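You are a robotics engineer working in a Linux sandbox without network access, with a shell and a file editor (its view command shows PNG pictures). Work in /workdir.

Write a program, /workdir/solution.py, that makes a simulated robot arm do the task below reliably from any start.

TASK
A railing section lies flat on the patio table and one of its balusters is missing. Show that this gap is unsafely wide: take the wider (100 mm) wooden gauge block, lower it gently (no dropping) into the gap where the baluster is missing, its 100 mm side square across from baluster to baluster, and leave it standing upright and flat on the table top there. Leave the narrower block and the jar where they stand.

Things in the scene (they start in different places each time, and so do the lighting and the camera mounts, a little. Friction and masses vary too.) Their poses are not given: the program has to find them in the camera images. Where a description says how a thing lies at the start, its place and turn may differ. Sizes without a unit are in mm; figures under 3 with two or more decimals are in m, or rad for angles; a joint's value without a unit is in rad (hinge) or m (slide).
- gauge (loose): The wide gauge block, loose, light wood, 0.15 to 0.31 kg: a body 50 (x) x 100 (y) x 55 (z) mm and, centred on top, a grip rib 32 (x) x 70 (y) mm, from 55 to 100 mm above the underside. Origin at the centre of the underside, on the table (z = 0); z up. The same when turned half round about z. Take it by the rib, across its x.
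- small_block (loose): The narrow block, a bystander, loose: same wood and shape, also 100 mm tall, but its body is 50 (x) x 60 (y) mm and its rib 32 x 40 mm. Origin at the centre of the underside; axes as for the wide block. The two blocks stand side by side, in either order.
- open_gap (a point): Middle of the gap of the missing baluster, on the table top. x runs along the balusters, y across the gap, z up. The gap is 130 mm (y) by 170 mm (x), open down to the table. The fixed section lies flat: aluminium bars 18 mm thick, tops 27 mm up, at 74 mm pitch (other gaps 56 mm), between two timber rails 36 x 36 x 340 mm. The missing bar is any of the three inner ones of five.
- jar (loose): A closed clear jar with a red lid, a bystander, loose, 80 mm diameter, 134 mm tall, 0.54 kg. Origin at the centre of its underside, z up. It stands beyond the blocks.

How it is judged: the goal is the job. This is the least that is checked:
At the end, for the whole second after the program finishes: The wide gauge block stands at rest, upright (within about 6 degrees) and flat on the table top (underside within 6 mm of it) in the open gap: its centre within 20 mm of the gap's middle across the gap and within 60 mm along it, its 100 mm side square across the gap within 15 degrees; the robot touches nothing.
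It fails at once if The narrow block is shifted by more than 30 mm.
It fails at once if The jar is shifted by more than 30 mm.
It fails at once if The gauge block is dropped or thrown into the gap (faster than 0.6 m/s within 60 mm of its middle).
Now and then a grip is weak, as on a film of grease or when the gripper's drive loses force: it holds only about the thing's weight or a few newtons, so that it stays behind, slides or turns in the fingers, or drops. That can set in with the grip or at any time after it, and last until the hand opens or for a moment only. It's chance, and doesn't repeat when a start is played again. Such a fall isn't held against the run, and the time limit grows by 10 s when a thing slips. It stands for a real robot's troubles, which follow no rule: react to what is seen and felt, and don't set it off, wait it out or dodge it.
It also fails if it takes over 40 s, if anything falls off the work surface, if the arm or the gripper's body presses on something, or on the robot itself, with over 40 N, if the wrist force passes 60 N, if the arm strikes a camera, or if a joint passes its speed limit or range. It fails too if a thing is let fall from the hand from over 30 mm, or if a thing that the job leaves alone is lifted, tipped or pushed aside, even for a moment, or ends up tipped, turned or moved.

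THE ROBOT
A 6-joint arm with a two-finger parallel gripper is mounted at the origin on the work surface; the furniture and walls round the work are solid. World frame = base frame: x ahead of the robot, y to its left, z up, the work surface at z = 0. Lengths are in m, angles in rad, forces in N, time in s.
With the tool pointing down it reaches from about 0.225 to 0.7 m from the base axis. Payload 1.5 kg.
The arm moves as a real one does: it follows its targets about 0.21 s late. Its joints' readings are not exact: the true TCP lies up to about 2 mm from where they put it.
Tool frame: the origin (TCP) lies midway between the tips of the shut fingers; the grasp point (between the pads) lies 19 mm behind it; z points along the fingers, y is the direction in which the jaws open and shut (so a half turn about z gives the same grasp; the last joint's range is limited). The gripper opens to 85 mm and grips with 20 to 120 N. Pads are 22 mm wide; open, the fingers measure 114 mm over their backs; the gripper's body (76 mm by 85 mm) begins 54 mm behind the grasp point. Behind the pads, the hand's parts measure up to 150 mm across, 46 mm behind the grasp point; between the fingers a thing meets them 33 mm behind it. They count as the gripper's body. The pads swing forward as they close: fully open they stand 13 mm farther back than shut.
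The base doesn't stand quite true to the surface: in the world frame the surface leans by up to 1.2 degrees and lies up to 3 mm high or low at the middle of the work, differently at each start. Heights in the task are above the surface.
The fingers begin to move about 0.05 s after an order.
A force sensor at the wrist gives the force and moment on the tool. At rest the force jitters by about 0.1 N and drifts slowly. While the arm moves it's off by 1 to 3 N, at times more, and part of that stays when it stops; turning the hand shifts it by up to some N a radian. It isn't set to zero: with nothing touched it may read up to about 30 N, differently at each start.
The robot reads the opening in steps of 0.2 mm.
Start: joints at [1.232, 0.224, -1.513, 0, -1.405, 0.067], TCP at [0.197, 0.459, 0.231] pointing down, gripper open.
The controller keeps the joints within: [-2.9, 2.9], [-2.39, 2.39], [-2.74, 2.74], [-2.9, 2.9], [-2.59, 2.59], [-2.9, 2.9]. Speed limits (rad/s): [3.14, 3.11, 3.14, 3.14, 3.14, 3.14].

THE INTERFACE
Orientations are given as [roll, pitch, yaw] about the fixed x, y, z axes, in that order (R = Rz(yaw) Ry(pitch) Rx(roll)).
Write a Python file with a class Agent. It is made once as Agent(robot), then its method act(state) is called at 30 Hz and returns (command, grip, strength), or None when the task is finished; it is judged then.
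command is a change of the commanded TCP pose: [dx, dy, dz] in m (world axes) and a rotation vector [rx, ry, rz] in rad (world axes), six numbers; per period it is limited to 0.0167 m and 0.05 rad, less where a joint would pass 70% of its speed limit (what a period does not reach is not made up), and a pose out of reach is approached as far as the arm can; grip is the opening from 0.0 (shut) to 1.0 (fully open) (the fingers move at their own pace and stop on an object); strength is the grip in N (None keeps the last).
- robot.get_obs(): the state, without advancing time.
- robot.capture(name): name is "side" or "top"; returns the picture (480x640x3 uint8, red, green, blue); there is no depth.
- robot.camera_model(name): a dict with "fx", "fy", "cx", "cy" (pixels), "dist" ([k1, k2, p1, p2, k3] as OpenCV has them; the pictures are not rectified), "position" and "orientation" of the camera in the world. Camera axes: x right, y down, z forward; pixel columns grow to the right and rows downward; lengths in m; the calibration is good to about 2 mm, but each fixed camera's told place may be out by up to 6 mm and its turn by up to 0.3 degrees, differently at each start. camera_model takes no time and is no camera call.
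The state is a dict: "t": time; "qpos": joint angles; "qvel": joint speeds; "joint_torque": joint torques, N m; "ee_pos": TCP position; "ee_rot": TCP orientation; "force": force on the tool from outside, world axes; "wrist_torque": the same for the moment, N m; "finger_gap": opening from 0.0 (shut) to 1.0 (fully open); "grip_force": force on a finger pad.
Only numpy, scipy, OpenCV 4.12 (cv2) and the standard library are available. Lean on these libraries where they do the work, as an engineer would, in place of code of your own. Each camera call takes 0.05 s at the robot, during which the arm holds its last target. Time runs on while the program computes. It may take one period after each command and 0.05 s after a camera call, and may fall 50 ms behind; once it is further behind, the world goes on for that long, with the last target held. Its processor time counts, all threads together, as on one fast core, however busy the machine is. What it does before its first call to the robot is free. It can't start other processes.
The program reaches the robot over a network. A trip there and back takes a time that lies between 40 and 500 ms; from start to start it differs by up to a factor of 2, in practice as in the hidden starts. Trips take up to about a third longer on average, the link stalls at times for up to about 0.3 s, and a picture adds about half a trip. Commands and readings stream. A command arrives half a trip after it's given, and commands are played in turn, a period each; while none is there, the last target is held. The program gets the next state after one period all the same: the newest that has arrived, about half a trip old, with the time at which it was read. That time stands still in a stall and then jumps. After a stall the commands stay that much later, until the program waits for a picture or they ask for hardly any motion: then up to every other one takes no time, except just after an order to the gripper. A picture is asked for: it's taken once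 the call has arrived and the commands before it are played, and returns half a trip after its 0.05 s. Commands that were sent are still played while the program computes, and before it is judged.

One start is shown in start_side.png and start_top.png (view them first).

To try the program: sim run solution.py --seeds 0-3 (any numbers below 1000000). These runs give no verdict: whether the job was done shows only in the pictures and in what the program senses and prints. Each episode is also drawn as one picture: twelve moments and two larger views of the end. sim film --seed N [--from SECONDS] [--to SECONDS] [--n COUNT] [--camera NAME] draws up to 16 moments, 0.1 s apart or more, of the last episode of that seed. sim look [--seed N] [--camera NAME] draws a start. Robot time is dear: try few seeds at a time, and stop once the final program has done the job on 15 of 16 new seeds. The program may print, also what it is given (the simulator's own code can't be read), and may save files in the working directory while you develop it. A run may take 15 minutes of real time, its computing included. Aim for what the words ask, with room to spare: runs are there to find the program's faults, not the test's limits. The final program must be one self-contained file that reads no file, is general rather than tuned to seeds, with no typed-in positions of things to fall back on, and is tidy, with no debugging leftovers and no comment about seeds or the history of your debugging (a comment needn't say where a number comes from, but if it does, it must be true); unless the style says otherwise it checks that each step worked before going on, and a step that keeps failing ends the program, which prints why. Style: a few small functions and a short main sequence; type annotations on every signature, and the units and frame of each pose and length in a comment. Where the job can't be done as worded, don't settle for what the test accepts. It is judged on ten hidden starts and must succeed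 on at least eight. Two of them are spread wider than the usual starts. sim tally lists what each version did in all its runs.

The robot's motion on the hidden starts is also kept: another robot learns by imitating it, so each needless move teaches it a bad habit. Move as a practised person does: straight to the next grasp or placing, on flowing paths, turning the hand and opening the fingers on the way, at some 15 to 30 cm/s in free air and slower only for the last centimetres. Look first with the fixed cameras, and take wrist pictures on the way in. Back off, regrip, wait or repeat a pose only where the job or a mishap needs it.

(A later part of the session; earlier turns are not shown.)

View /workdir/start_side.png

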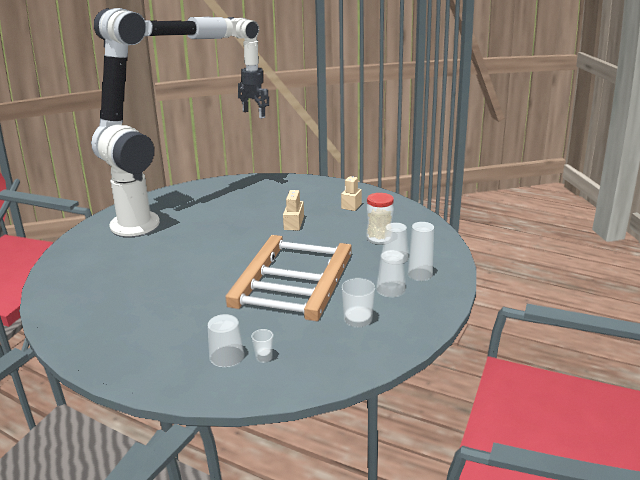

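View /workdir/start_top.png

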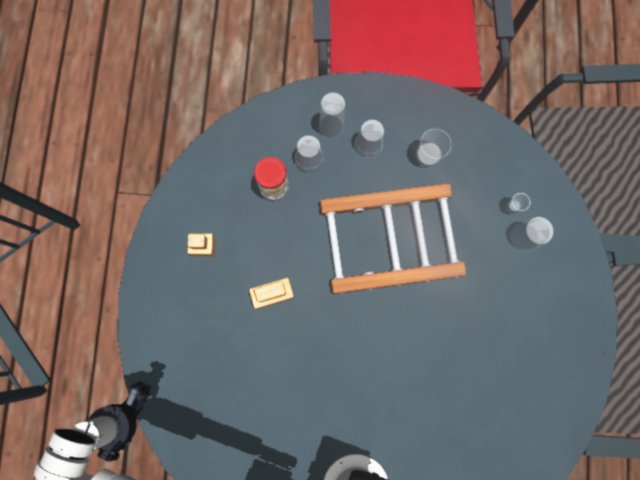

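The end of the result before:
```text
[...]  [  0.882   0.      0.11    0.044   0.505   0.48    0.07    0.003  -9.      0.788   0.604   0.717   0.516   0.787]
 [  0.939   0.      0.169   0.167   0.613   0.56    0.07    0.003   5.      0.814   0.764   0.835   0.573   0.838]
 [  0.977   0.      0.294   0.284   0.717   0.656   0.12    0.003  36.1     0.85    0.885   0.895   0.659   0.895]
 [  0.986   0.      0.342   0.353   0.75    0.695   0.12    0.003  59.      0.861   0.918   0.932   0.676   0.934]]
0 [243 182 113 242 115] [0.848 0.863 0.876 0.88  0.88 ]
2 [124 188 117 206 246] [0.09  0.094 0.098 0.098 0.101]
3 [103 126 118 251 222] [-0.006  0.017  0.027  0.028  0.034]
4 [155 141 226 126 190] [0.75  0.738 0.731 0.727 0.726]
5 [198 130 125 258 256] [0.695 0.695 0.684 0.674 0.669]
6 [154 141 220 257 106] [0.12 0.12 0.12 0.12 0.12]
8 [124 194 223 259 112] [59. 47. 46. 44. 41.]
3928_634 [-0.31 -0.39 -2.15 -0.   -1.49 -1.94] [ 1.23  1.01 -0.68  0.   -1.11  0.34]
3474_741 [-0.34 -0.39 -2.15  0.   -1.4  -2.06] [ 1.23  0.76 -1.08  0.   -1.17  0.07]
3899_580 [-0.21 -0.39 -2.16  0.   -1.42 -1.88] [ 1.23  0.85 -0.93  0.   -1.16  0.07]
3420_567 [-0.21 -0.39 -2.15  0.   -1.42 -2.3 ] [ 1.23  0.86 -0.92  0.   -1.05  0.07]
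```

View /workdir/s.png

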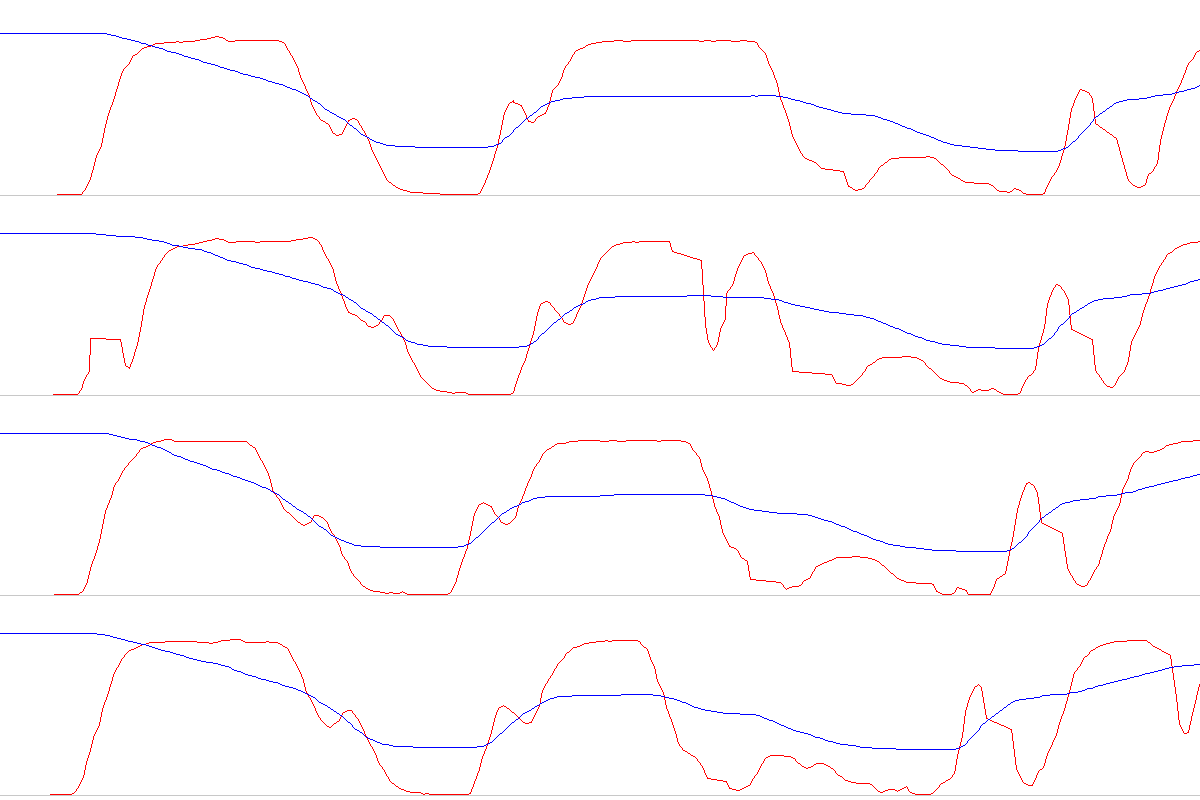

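```bash
cd /workdir; cat > inj_grease.py <<'E'
_act=Agent.act
def act(s,st):
    mode=MODES[int(abs(LOG['top_m']['position'][0])*1e4)]
    if not hasattr(s,'ph'): s.ph=0
    z=st['ee_pos'][2]
    if s.ph==0 and st['grip_force']>20 and (mode!='late' or (len(LOG['pics'])>2 and z<.116)): s.ph=1; print('inject',mode,now()); s.k=0
    if s.ph==1:
        s.k+=1; st=dict(st,grip_force=30.)
        if (mode=='stay' and z>.098) or (mode=='slide' and s.target[2,3]>.115) or (mode=='late' and s.k>25): s.ph=2; s.k=0
    elif s.ph==2 and s.k<8: s.k+=1; st=dict(st,grip_force=30.)
    c=_act(s,st)
    if c is not None and s.ph==1 and c[1]==0: c=(c[0],.41,c[2])
    return c
Agent.act=act
MODES={3742:'stay',3955:'slide',3550:'stay',3482:'late'}
E
cat solution.py tail.py inj_grease.py > dev.py; sim run dev.py --seeds 0-3; cat solution.py
```

```text
seed 0: ran (15.82 s, 0.74 s of it while the program computed)
  peaks (forces smoothed over 0.04 s; joint_speed as a share of its limit): {'wrist_N': 19.76, 'joint_speed': 0.53}
  printed:
    gauge [0.584 0.209] gap [ 0.557 -0.111]
    inject stay 3.61
    The wide block has slipped from the fingers.
    stand 5.11 d [-3.5  5.1  0.   1.  -0.7 -1.9] [0.89 0.  ] in gap [  41.2 -322.7    0. ] cpu 0.005
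    The wide block is not in the gap.
    turned 9.31 d [ 0.9 -3.8  4.3 -2.4  0.5 -0. ] [0.79 0.  ] in gap [-2.1  2.9 53.3] cpu 0.007
    slid 9.31 d [ 0.2  0.1  3.8 -0.   0.   0. ] [0.74 0.  ] in gap [-0.7 -0.9 52.7] cpu 0.007
    stand 11.65 d [ 3.3 -7.   0.  -0.6 -0.6  2.6] [0.88 0.  ] in gap [-4.6  6.2  0. ] cpu 0.005
    The wide block stands in the gap.
    done at 11.65 narrow/jar check:
    search 13.53 in gap [-3.9  5.1 -0. ] up [-0.  0.  1.] yaw 0.1 [0.94 0.   0.88 0.  ] cpu 0.45
    narrow moved [-0.  0.  0.]
    log 3742_869 t 13.5583
seed 1: ran (15.12 s, 0.83 s of it while the program computed)
  peaks (forces smoothed over 0.04 s; joint_speed as a share of its limit): {'wrist_N': 20.01, 'joint_speed': 0.31}
  printed:
    gauge [0.509 0.308] gap [ 0.564 -0.085]
    inject slide 3.12
    The wide block has slipped from the fingers.
    stand 4.51 d [-3.3  2.4  0.  -0.3  0.2  1. ] [0.89 0.  ] in gap [ 12.5 400.5   0. ] cpu 0.005
    The wide block is not in the gap.
    turned 8.82 d [-3.  -2.   1.7 -1.  -0.2 -0. ] [0.85 0.  ] in gap [-0.6 -0.8 52.8] cpu 0.004
    slid 8.82 d [-3.7 -0.6  1.4 -0.   0.   0. ] [0.85 0.  ] in gap [-1.1  0.8 52.5] cpu 0.006
    stand 11.0 d [ 0.7 -2.7  0.  -1.3  1.5  0.6] [0.86 0.  ] in gap [ 0.2 -2.8  0. ] cpu 0.005
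    The wide block stands in the gap.
    done at 11.0 narrow/jar check:
    search 12.83 in gap [ 0.9 -0.6 -0. ] up [-0.  0.  1.] yaw -0.1 [0.97 0.   0.85 0.  ] cpu 0.5
    narrow moved [0. 0. 0.]
    log 3955_925 t 12.8667
seed 2: ran (19.47 s, 1.34 s of it while the program computed)
  peaks (forces smoothed over 0.04 s; joint_speed as a share of its limit): {'wrist_N': 21.26, 'joint_speed': 0.35}
  printed:
    gauge [0.532 0.413] gap [0.544 0.039]
    inject stay 3.2
    The wide block has slipped from the fingers.
    stand 4.69 d [-10.1  12.8   0.    0.2   0.2   0.4] [0.91 0.01] in gap [  85.8 -377.3    0. ] cpu 0.007
    search 6.72 in gap [  73.8 -366.5   -0. ] up [ 0. -0.  1.] yaw -46.0 [0.94 0.   0.89 0.  ] cpu 0.47
    The wide block is not in the gap.
    turned 13.12 d [-1.  -0.9  5.8 -0.8  0.1 -0. ] [0.74 0.  ] in gap [ 1.4  0.7 55.7] cpu 0.006
    slid 13.12 d [-1.4  0.4  5.3 -0.   0.   0. ] [0.75 0.  ] in gap [ 2.  -0.4 55.2] cpu 0.004
    stand 15.43 d [ 3.1 -4.3  0.   0.1 -0.2  2.4] [0.83 0.  ] in gap [-3.7  3.7  0. ] cpu 0.004
    The wide block stands in the gap.
    done at 15.43 narrow/jar check:
    search 17.23 in gap [-5.8  4.9 -0. ] up [-0.  0.  1.] yaw 0.3 [0.96 0.   0.82 0.  ] cpu 0.46
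    narrow moved [ 0. -0.  0.]
    log 3550_647 t 17.2583
seed 3: stopped at 6.50 s: the force at the wrist passed 60 N (6.5 s, 0.24 s of it while the program computed)
  peaks (forces smoothed over 0.04 s; joint_speed as a share of its limit): {'wrist_N': 61.95, 'joint_speed': 0.26}
  printed:
    gauge [0.467 0.245] gap [ 0.583 -0.011]
    turned 5.64 d [-0.4 -4.4 -1.5 -3.  -0.1 -0. ] [0.84 0.  ] in gap [ 1.9 -3.6 50.2] cpu 0.004
    slid 5.64 d [-1.4  0.1 -2.1 -0.   0.   0. ] [0.8 0. ] in gap [ 1.1  1.  49.6] cpu 0.007
    inject late 5.91
seed 0 drawn, picture: /workdir/pics/film_32_0.png
seed 1 drawn, picture: /workdir/pics/film_32_1.png
seed 2 drawn, picture: /workdir/pics/film_32_2.png
seed 3 drawn, picture: /workdir/pics/film_32_3.png
4 run
"""Stand the wide gauge block in the gap of the railing's missing baluster.

Units are m, rad, N and s, and px in pictures. A pose is a 4x4 matrix in the world (base) frame
unless its comment names another frame. A shape lists the corners of a thing's convex parts.
Things are found by fitting their shape to the outline of the wood in the two fixed cameras.
"""
from dataclasses import dataclass
from itertools import product
from typing import Any, Callable, Generator, Optional, Sequence

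import cv2
import numpy as np
from scipy.ndimage import uniform_filter1d
from scipy.optimize import least_squares
from scipy.spatial.transform import Rotation

Array = np.ndarray
Command = tuple[Array, float, float]
Steps = Generator[Command, None, Any]
Leg = tuple[Array, float]  # TCP pose at the end of the leg (world), speed along it (m/s)


def box(size_x: float, size_y: float, low: float, high: float, x: float = 0.0) -> Array:
    """Eight corners (m, the thing's frame) of a box centred on (x, 0) between two heights."""
    return np.array(list(product((x - size_x / 2, x + size_x / 2), (-size_y / 2, size_y / 2), (low, high))))


# Shapes (m, own frame: origin in the middle of the underside, z up).
GAUGE = np.array([box(0.050, 0.100, 0, 0.055), box(0.032, 0.070, 0.055, 0.100)])
NARROW = np.array([box(0.050, 0.060, 0, 0.055), box(0.032, 0.040, 0.055, 0.100)])
RAILS = np.array([box(0.036, 0.340, 0, 0.036, x) for x in (-0.103, 0.103)])
JAR = np.array([[(0.04 * np.cos(a), 0.04 * np.sin(a), z) for a in np.radians(range(0, 360, 20)) for z in (0, 0.134)]])
KNUCKLES = box(0.040, 0.150, -0.07, -0.06)  # m, tool frame: the widest part of the hand
BAR_PITCH, BAR_AXIS = 0.074, 0.018  # m: along the railing's y; above the table
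RIB = np.array([0.032, 0.070])      # m: the gauge's rib along its x and y

# Heights (m above the table) of the gauge's underside: carried; looked at; lined up; about to touch.
CARRY_Z, HOVER_Z, ALIGNED_Z, TOUCH_Z = 0.070, 0.046, 0.036, 0.008
DOWN_Z = 0.013                        # m: a touch below this height is the table, not a bar
MIDDLE_Z = 0.040                      # m: the gauge's middle above its underside, gauge frame
GRASP_Z = 0.086                       # m: the grasp point above the underside, gauge frame
CLEAR_Z = 0.140                       # m: TCP height (world) at which the fingers clear everything
TIP, FULL_OPENING = 0.019, 0.085      # m: TCP ahead of the grasp point; between the open pads
JAW_ROOM = 0.018                      # m: between each open pad and the rib
LIFT_OFF = 0.015                      # m: the first part of a lift
SIDESTEP = 0.014                      # m: across the gap, away from a bar that was met
CLEARANCE = 0.020                     # m: kept between the carried gauge and the bystanders

PERIOD = 1 / 30                       # s
FAST, NEAR, SLOW, CREEP = 0.28, 0.14, 0.07, 0.02  # m/s: from free air down to feeling for the table
TURN_RATE = 1.2                       # rad/s
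WRIST_RANGE = 2.6                     # rad: the part of the last joint's range that is used
STRENGTH = 30.0                       # N: the grip
TOUCH, BUMP = 6.0, 18.0               # N at the wrist: setting down; an unexpected contact
LEVEL = np.radians(6)                 # rad: a smaller tilt is within what the cameras can tell
TRIES = 4

# How far a fit may stray from its guess: x, y, z (m) and turns about them (rad), own frame.
ON_TABLE = np.array([0.05, 0.05, 1e-6, 1e-6, 1e-6, 0.5])
STANDING = np.array([0.01, 0.01, 1e-6, 0.02, 0.02, 0.05])
SETTLED = np.array([0.01, 0.01, 0.005, 0.005, 0.005, 0.05])
FALLEN = np.array([0.03, 0.03, 0.03, 0.3, 0.3, 0.3])
SLID = np.array([0.0005, 0.004, 0.01, 1e-6, 1e-6, 1e-6])    # tool axes, at the grasp point
TURNED = np.array([0.0005, 0.004, 0.01, 1e-6, 0.05, 1e-6])  # likewise


class Failure(Exception):
    """A step that cannot be made to work."""


# ---------------------------------------------------------------- geometry

def pose_of(position: Sequence[float], turn: Sequence[float] = (0, 0, 0)) -> Array:
    """Pose from a position (m) and a rotation vector (rad), both in the parent frame."""
    pose = np.eye(4)
    pose[:3, :3] = cv2.Rodrigues(np.array(turn, float))[0]
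    pose[:3, 3] = position
    return pose


def difference(start: Array, end: Array) -> Array:
    """Shift (m) and rotation vector (rad), world axes, that take one pose to another."""
    turn = Rotation.from_matrix(end[:3, :3] @ start[:3, :3].T).as_rotvec()
    return np.r_[end[:3, 3] - start[:3, 3], turn]


def moved(pose: Array, change: Array) -> Array:
    """The pose after a shift (m) and a turn (rad) about its own origin, world axes."""
    result = pose_of(pose[:3, 3] + change[:3], change[3:])
    result[:3, :3] = result[:3, :3] @ pose[:3, :3]
    return result


def raised(pose: Array, height: float) -> Array:
    """The pose moved up by a height (m)."""
    return pose_of((0, 0, height)) @ pose


def leaning(turn: Array) -> Array:
    """A turn (rotation vector, rad, gauge frame) of the gauge about its middle."""
    return pose_of((0, 0, MIDDLE_Z), turn) @ pose_of((0, 0, -MIDDLE_Z))


def corners(shape: Array, pose: Array) -> Array:
    """The shape's corners (m, world)."""
    return shape @ pose[:3, :3].T + pose[:3, 3]


def tilt(pose: Array) -> float:
    """Angle (rad) between the pose's z and the vertical."""
    return float(np.arccos(np.clip(pose[2, 2], -1, 1)))


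HALF_TURN = pose_of((0, 0, 0), (0, 0, np.pi))


# ---------------------------------------------------------------- vision

class Camera:
    """A fixed camera, with its pictures rectified to a pinhole model."""

    def __init__(self, robot: Any, name: str) -> None:
        model = robot.camera_model(name)
        self.robot, self.name = robot, name
        inner = np.array([[model["fx"], 0, model["cx"]], [0, model["fy"], model["cy"]], [0, 0, 1]])
        turn = Rotation.from_euler("xyz", model["orientation"]).as_matrix().T
        self.matrix = inner @ np.c_[turn, -turn @ model["position"]]  # world (m) to px
        self.maps = cv2.initUndistortRectifyMap(inner, model["dist"], None, inner, (640, 480), cv2.CV_16SC2)
        self.clutter = np.zeros((480, 640), bool)  # pixels whose wood is not the gauge's

    def picture(self) -> Array:
        return cv2.remap(self.robot.capture(self.name), *self.maps, cv2.INTER_LINEAR)

    def project(self, points: Array) -> Array:
        """Pixels of points (m, world)."""
        image = points @ self.matrix[:, :3].T + self.matrix[:, 3]
        return image[..., :2] / image[..., 2:]

    def homography(self, height: float) -> Array:
        """Map from (x, y) (m, world) on the level plane at a height (m) to pixels."""
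        return np.c_[self.matrix[:, :2], self.matrix[:, 2] * height + self.matrix[:, 3]]

    def silhouette(self, shape: Array, pose: Array, margin: int = 0) -> Array:
        """Mask of the pixels that the shape covers, grown by a margin (px)."""
        mask = np.zeros(self.clutter.shape, np.uint8)
        for pixels in self.project(corners(shape, pose)):
            cv2.fillConvexPoly(mask, cv2.convexHull(np.round(pixels).astype(np.int32)), 1)
        return grown(mask, margin)

    def distance(self, shape: Array, pose: Array, points: Array) -> Array:
        """How far (px) picture points lie outside the shape's outline; negative inside."""
        distances = []
        for pixels in self.project(corners(shape, pose)):
            hull = pixels[cv2.convexHull(pixels.astype(np.float32), returnPoints=False).ravel()]
            normals = np.diff(hull, axis=0, append=hull[:1])[:, ::-1] * (1, -1)
            normals /= np.hypot(*normals.T)[:, None]
            distances.append((normals @ points.T - (hull * normals).sum(1)[:, None]).max(0))
        return np.minimum(*distances)


class View:
    """The wood that a camera sees, leaving out its clutter."""

    def __init__(self, camera: Camera, wood: Array) -> None:
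        self.camera = camera
        self.wood = wood & ~camera.clutter
        rim = self.wood & grown(~wood, 1)
        self.outline = np.argwhere(rim)[:, ::-1].astype(float)  # px


def grown(mask: Array, margin: int) -> Array:
    """The mask dilated by a margin (px)."""
    kernel = cv2.getStructuringElement(cv2.MORPH_ELLIPSE, (2 * margin + 1,) * 2)
    return cv2.dilate(mask.astype(np.uint8), kernel) > 0


def wood_mask(picture: Array) -> Array:
    """Warm-coloured pixels; the table, the bars and the robot are grey, white or black."""
    warmth = picture[..., 0].astype(np.int16) - picture[..., 2]
    table = np.median(warmth[160:400:8, 160:480:8])  # the table fills the middle of both pictures
    return warmth > max(17, table + 20)


def red_mask(picture: Array) -> Array:
    red, green, _ = cv2.split(picture)
    return cv2.subtract(red, green) > np.maximum(red // 2, 60)


def spot(camera: Camera, mask: Array, shape: Array, name: str) -> Array:
    """Rough pose of an upright shape: where, ahead of the robot, its plan best matches the mask."""
    cell = 0.005  # m: a pixel of the plan view, which spans x 0.15 to 0.9 and y -0.7 to 0.7 (world)
    to_world = np.array([[cell, 0, 0.15], [0, cell, -0.7], [0, 0, 1]])
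    plan = cv2.warpPerspective(mask.astype(np.float32), camera.homography(shape[0, :, 2].max()) @ to_world,
                               (150, 280), flags=cv2.WARP_INVERSE_MAP | cv2.INTER_LINEAR, borderValue=1)
    plan[[0, -1]] = plan[:, [0, -1]] = 1  # what runs out of the view must not pass for a thing on its own
    half = int(np.linalg.norm(shape[..., :2], axis=-1).max() / cell) + 4
    matches = []
    for yaw in np.radians(range(0, 180, 10)):
        inside = np.zeros((2 * half + 1,) * 2, np.uint8)
        for part in corners(shape, pose_of((0, 0, 0), (0, 0, yaw))):
            cv2.fillConvexPoly(inside, cv2.convexHull(np.round(part[:, :2] / cell + half).astype(np.int32)), 1)
        around = grown(inside, 3) & (inside == 0)
        template = inside / inside.sum() - around / around.sum()
        _, score, _, where = cv2.minMaxLoc(cv2.filter2D(plan, -1, template, borderType=cv2.BORDER_REPLICATE))
        matches.append((score, yaw, where))
    score, yaw, where = max(matches)
    if score < 0.3:
        raise Failure(f"cannot find the {name}")
    return pose_of((*(to_world @ (*where, 1))[:2], 0), (0, 0, yaw))


def misfit(off: Array) -> Array:
    """Robust residuals of outline pixels that lie off (px) a shape's outline.

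    Points far inside hardly count, since anything in front of a thing gives it a false outline.
    """
    off = off + 0.5  # an outline pixel lies half a pixel inside the edge
    return off / (1 + off ** 2) ** np.where(off > 0, 0.25, 0.5)


def solve(distances: Callable[[Array], Array], count: int) -> Array:
    """Parameters (in units of their prior spread) that bring outline points onto a shape's outline."""
    return least_squares(lambda p: np.r_[misfit(distances(p)), p], np.zeros(count), ftol=2e-3, max_nfev=12).x


def fit(views: Sequence[View], shape: Array, pose: Array, spread: Array, gates: Sequence[float]) -> Array:
    """Refine a pose, once per gate, on the outline points within that gate (px) of the shape."""
    for gate in gates:
        near = [(v.camera, v.outline[v.camera.distance(shape, pose, v.outline) < gate]) for v in views]

        def varied(parameters: Array) -> Array:
            return pose @ pose_of(*np.split(parameters * spread, 2))
< truncated lines 294-400 >
...ray, along: float) -> bool:
    """Whether the gauge stands upright on the table, square to a place and near it (along: m on its x)."""
    relative = np.linalg.inv(place) @ gauge
    return bool(np.all(abs(relative[:3, 3]) < (along, 0.018, DOWN_Z))
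                and tilt(gauge) < LEVEL and abs(relative[0, 1]) < np.sin(np.radians(10)))


def grasp_on(gauge: Array) -> tuple[Array, float]:
    """TCP pose (world) for taking the gauge by its rib, and the rib's width (m) between the pads.

    The jaws close across the rib's x, or its y if the gauge lies on its side. On a leaning gauge
    the hand shares the lean between picking up and setting down.
    """
    up = gauge[2, :3]  # the vertical in the gauge's frame
    across, along = (0, 1) if abs(up[0]) < 0.7 else (1, 0)
    lean = np.arctan2(up[along], up[2])
    if abs(lean) > np.radians(120):
        raise Failure("the wide block lies on its rib")
    axes = np.eye(3)
    pointing = -np.cos(lean / 2) * axes[2] - np.sin(lean / 2) * axes[along]
    point = GRASP_Z * axes[2] + np.sin(lean / 2) * (RIB[along] / 2 - 0.005) * axes[along]
    hand = pose_of(point + TIP * pointing)
    hand[:3, :3] = np.c_[np.cross(axes[across], pointing), axes[across], pointing]
    return gauge @ hand, RIB[across]


def clearance(first: Array, second: Array) -> float:
    """Distance (m) in plan between two sets of corners (m, world); negative where one reaches into the other."""
    hulls = [cv2.convexHull(1000 * points[..., :2].reshape(-1, 2).astype(np.float32)) for points in (first, second)]
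    return min(-cv2.pointPolygonTest(hull, point.tolist(), True)
               for hull, other in (hulls, hulls[::-1]) for point in other[:, 0]) / 1000


def jar_offset(grasp: Array, jar: Array) -> Array:
    """Shift (m, world) of a grasp that shares the room between the knuckles and the jar with the open jaws."""
    lacking = JAW_ROOM - clearance(corners(KNUCKLES, grasp), corners(JAR, jar))
    away = np.sign(grasp[:3, 1] @ (grasp - jar)[:3, 3]) * grasp[:3, 1]
    return away * np.clip(lacking, 0, JAW_ROOM) / 2


def carry_route(start: Array, goal: Array, scene: Scene) -> list[Leg]:
    """Gauge poses (world) and speeds: up, straight across, no higher than things on the way need, and down."""
    line = [moved(start, share * difference(start, goal)) for share in np.linspace(0, 1, 25)]
    line = [raised(pose, -corners(GAUGE, pose)[..., 2].min()) for pose in line]  # on the table
    heights = np.zeros(len(line))
    for shape, place in ((NARROW, scene.narrow), (JAR, scene.jar)):
        room = np.array([clearance(corners(GAUGE, pose), corners(shape, place)) for pose in line])
        tight = room < np.clip(room[0] - 0.002, CLEARANCE / 2, CLEARANCE)  # moving off from close by is fine
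        heights = np.maximum(heights, tight * (shape[..., 2].max() + CLEARANCE))
    high = np.flatnonzero(heights)
    over = [(raised(line[i], heights.max()), FAST) for i in (high[0], high[-1])] if len(high) else []
    return [(raised(line[0], CARRY_Z), NEAR), *over, (raised(goal, CARRY_Z), FAST), (raised(goal, HOVER_Z), SLOW)]


def trajectory(start: Array, legs: Sequence[Leg], blend: float) -> list[Array]:
    """TCP poses (world), a period apart, along the legs; each change of speed is spread over blend (s)."""
    poses, times = [start], [0.0]
    for pose, speed in legs:
        shift, turn = np.linalg.norm(difference(poses[-1], pose).reshape(2, 3), axis=1)
        times.append(times[-1] + max(shift / speed, turn / TURN_RATE, 1e-6))
        poses.append(pose)
    ticks = np.arange(-blend / 2, times[-1] + blend / 2 + PERIOD, PERIOD)
    changes = np.array([np.interp(ticks, times, axis) for axis in np.transpose([difference(start, p) for p in poses])])
    for share in (0.75, 0.25):
        changes = uniform_filter1d(changes, round(share * blend / PERIOD) | 1, mode="nearest")
    return [moved(start, change) for change in changes.T[1:]]


# ---------------------------------------------------------------- the robot

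class Agent:
    def __init__(self, robot: Any) -> None:
        self.robot = robot
        self.top, self.side = Camera(robot, "top"), Camera(robot, "side")
        self.state = robot.get_obs()
        self.target = self.hand()          # the commanded TCP pose
        self.opening = FULL_OPENING        # m: the commanded opening
        self.rib = RIB[0]                  # m: the width of the rib between the pads
        self.zero = self.state["force"]    # N, world: the wrist reading that counts as no force
        self.steps = self.main()

    def act(self, state: dict) -> Optional[Command]:
        self.state = state
        try:
            return next(self.steps, None)
        except Failure as failure:
            print(f"Stopped: {failure}.")
            return None

    def main(self) -> Steps:
        scene = survey(self.top, self.side)
        for _ in range(TRIES):
            gripped = yield from self.pick(scene)
            if gripped:
                yield from self.place(scene)
            yield from self.let_go()
            if not (gripped and self.seen_standing(scene.gauge)):
                yield from self.find_again(scene)
            if stands_at(scene.gauge, scene.gap, along=0.04):
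                print("The wide block stands in the gap.")
                return
            print("The wide block is not in the gap.")
        raise Failure(f"no success in {TRIES} tries")

    # -- the steps of the job

    def pick(self, scene: Scene) -> Steps:
        """Come down over the rib and grip it; False if the fingers do not close on it."""
        grasp, self.rib = grasp_on(scene.gauge)
        offset = pose_of(jar_offset(grasp, scene.jar))
        grasp, scene.gauge = offset @ grasp, offset @ scene.gauge  # the closing fingers draw the gauge along
        grasp = self.handier(grasp, grasp @ HALF_TURN)
        before = grasp @ pose_of((0, 0, -0.075))
        above = raised(before, max(CLEAR_Z - before[2, 3], 0))
        speed = NEAR if tilt(scene.gauge) < LEVEL else SLOW
        self.open()
        if not (yield from self.move([(above, FAST), (before, NEAR), (grasp, speed)], self.bumped)):
            return False
        return (yield from self.wait(self.arrived, 1.0)) and (yield from self.close())

    def place(self, scene: Scene) -> Steps:
        """Carry the gauge to the gap and stand it on the table there, unless it leaves the fingers."""
        grasp = self.target
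        grip = np.linalg.inv(scene.gauge) @ grasp  # the TCP's pose in the gauge's frame
        goal = self.handier(scene.gap @ grip, scene.gap @ HALF_TURN @ grip) @ np.linalg.inv(grip)

        for _ in range(TRIES):
            carried = yield from self.carry(grip, goal, scene)
            if not carried and self.weak() and self.near(grasp, LIFT_OFF):
                yield from self.regrip(grasp)
            elif not self.empty():
                grip = self.grip_as_seen(grip)
                if carried and (yield from self.lower(grip, goal)):
                    scene.gauge = goal
                    return
                if carried:  # it has come down on a bar: go the way it was pushed
                    goal = goal @ pose_of((0, SIDESTEP * np.sign(self.load() @ goal[:3, 1]), 0))
            if self.empty():
                print("The wide block has slipped from the fingers.")
                return
        raise Failure("cannot bring the wide block down into the gap")

    def carry(self, grip: Array, goal: Array, scene: Scene) -> Steps:
        """Lift the gauge and bring it over its goal (world); False on a weak grip at lift-off, a bump or a loss."""
        start = self.target

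        def trouble() -> bool:
            if self.near(start, LIFT_OFF):  # the gauge is still pressed down, so only a pull counts
                return self.weak() or self.load()[2] < -BUMP
            return self.bumped()

        route = carry_route(start @ np.linalg.inv(grip), goal, scene)
        return (yield from self.move([(pose @ grip, speed) for pose, speed in route], trouble, self.empty))

    def regrip(self, grasp: Array) -> Steps:
        """Answer a weak grip at lift-off: back down to the grasp (TCP pose, world), open and close again."""
        print("The grip is weak: gripping again.")
        yield from self.move([(grasp, SLOW)], self.bumped, blend=0.1)
        self.open()
        yield from self.move([(grasp, SLOW)], blend=0.1)
        yield from self.wait(lambda: self.opened() and self.arrived(), 1.0)
        yield from self.close()

    def lower(self, grip: Array, goal: Array) -> Steps:
        """Lower the gauge over its goal (world) until it touches; False if that is not on the table."""
        def touched() -> bool:
            return np.linalg.norm(self.load()) > TOUCH

        def down(held: Array) -> bool:
            return (self.hand() @ np.linalg.inv(held))[2, 3] < DOWN_Z

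        self.tare()
        descent = ((ALIGNED_Z, SLOW), (TOUCH_Z, SLOW), (-DOWN_Z, CREEP))
        yield from self.move([(raised(goal, z) @ grip, speed) for z, speed in descent], touched, self.empty, blend=0.1)
        return not self.empty() and (down(grip) or down(self.grip_as_seen(grip)))

    def let_go(self) -> Steps:
        """Open the fingers and draw them back until they are clear."""
        self.open()
        yield from self.wait(self.opened, 1.0)
        back = min(max(CLEAR_Z - self.target[2, 3], 0), 0.075)
        yield from self.move([(self.target @ pose_of((0, 0, -back)), 0.2)], blend=0.25)

    def find_again(self, scene: Scene) -> Steps:
        """Draw the hand in, out of the top camera's way, and search for the gauge with both cameras."""
        here = self.target[:3, 3]
        aside = raised(self.target, max(0.2 - here[2], 0))
        aside[:2, 3] *= 0.28 / np.hypot(*here[:2])
        slant = Rotation.align_vectors((0, 0, -1), aside[:3, 2])[0].as_rotvec()
        above = raised(self.target, max(CLEAR_Z - here[2], 0))
        yield from self.move([(above, NEAR), (moved(aside, np.r_[0, 0, 0, slant]), FAST)], self.bumped)
        yield from self.wait(self.arrived, 0.6)
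        scene.gauge = search(self.look(self.top), self.look(self.side), here)
        self.target = self.hand()

    # -- sensing

    def hand(self) -> Array:
        """The measured TCP pose (world)."""
        return pose_of(self.state["ee_pos"], Rotation.from_euler("xyz", self.state["ee_rot"]).as_rotvec())

    def spare_opening(self) -> float:
        """The measured opening less the rib's width (m)."""
        return self.state["finger_gap"] * FULL_OPENING - self.rib

    def opened(self) -> bool:
        return self.spare_opening() > 0.005

    def empty(self) -> bool:
        return self.spare_opening() < -0.006

    def weak(self) -> bool:
        return self.state["grip_force"] < 0.6 * STRENGTH

    def tare(self) -> None:
        self.zero = self.state["force"]

    def load(self) -> Array:
        """The force (N, world) on the tool since the last tare."""
        return self.state["force"] - self.zero

    def bumped(self) -> bool:
        return np.linalg.norm(self.load()) > BUMP

    def near(self, pose: Array, distance: float) -> bool:
        """Whether the TCP is within a distance (m) of a pose (world)."""
        return np.linalg.norm(self.state["ee_pos"] - pose[:3, 3]) < distance

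    def arrived(self) -> bool:
        return self.near(self.target, 0.006)

    def look(self, camera: Camera) -> View:
        view = View(camera, wood_mask(camera.picture()))
        self.state = self.robot.get_obs()
        return view

    def grip_as_seen(self, grip: Array) -> Array:
        """The TCP's pose in the gauge's frame, corrected by a side picture for any sliding or turning."""
        view = self.look(self.side)
        back = pose_of((0, 0, -TIP))
        pads, held = self.hand() @ back, np.linalg.inv(grip @ back)  # world; the gauge in the pads' frame
        seen = fit([view], corners(GAUGE, held), pads, TURNED, (14, 6, 3))
        if np.linalg.norm(difference(pads, seen)[3:]) < LEVEL:
            seen = fit([view], corners(GAUGE, held), pads, SLID, (14, 6, 3))
        return np.linalg.inv(seen @ held) @ self.hand() if confirmed(view, seen @ held) else grip

    def seen_standing(self, place: Array) -> bool:
        """Whether the side camera, which the arm does not block, shows the gauge standing at a pose (world)."""
        view = self.look(self.side)
        seen = fit([view], GAUGE, place, STANDING, (8, 3))
        return stands_at(seen, place, along=0.012) and confirmed(view, seen)

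    # -- moving

    def handier(self, first: Array, second: Array) -> Array:
        """Of two TCP poses (world), the one with the smaller turn that keeps the last joint in range."""
        def cost(pose: Array) -> float:
            turn = difference(self.target, pose)[3:]
            swing = np.arctan2(pose[1, 3], pose[0, 3]) - np.arctan2(self.target[1, 3], self.target[0, 3])
            return np.linalg.norm(turn) + 10 * (abs(self.state["qpos"][5] + swing - turn[2]) > WRIST_RANGE)

        return min(first, second, key=cost)

    def open(self) -> None:
        self.opening = min(self.rib + 2 * JAW_ROOM, FULL_OPENING)

    def close(self) -> Steps:
        """Close the fingers; False if they do not stop at the rib's width."""
        self.opening = 0.0
        self.tare()
        yield from self.wait(lambda: not self.weak(), 0.9)
        return not (self.opened() or self.empty())

    def command(self, pose: Array) -> Command:
        """The order that takes the commanded TCP pose to this one (world)."""
        change, self.target = difference(self.target, pose), pose
        return change, self.opening / FULL_OPENING, STRENGTH

    def wait(self, done: Callable[[], bool], timeout: float) -> Steps:
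        """Hold the target until a condition is met; False if the timeout (s) passes first."""
        for _ in range(round(timeout / PERIOD)):
            if done():
                return True
            yield self.command(self.target)
        return False

    def move(self, legs: Sequence[Leg], blocked: Callable[[], bool] = bool, futile: Callable[[], bool] = bool,
             blend: float = 0.4) -> Steps:
        """Follow the legs. False if cut short: at once when blocked, or coasting to rest when futile."""
        for pose in trajectory(self.target, legs, blend):
            if futile():
                return False
            if blocked():
                yield from self.halt()
                return False
            yield self.command(pose)
        return True

    def halt(self) -> Steps:
        """Take the target, which runs ahead of the arm, back to where the arm is."""
        start, change = self.target, difference(self.target, self.hand())
        count = int(max(np.linalg.norm(change[:3]) / 0.012, np.linalg.norm(change[3:]) / 0.04)) + 1
        for step in range(1, count + 1):
            yield self.command(moved(start, change * step / count))
```

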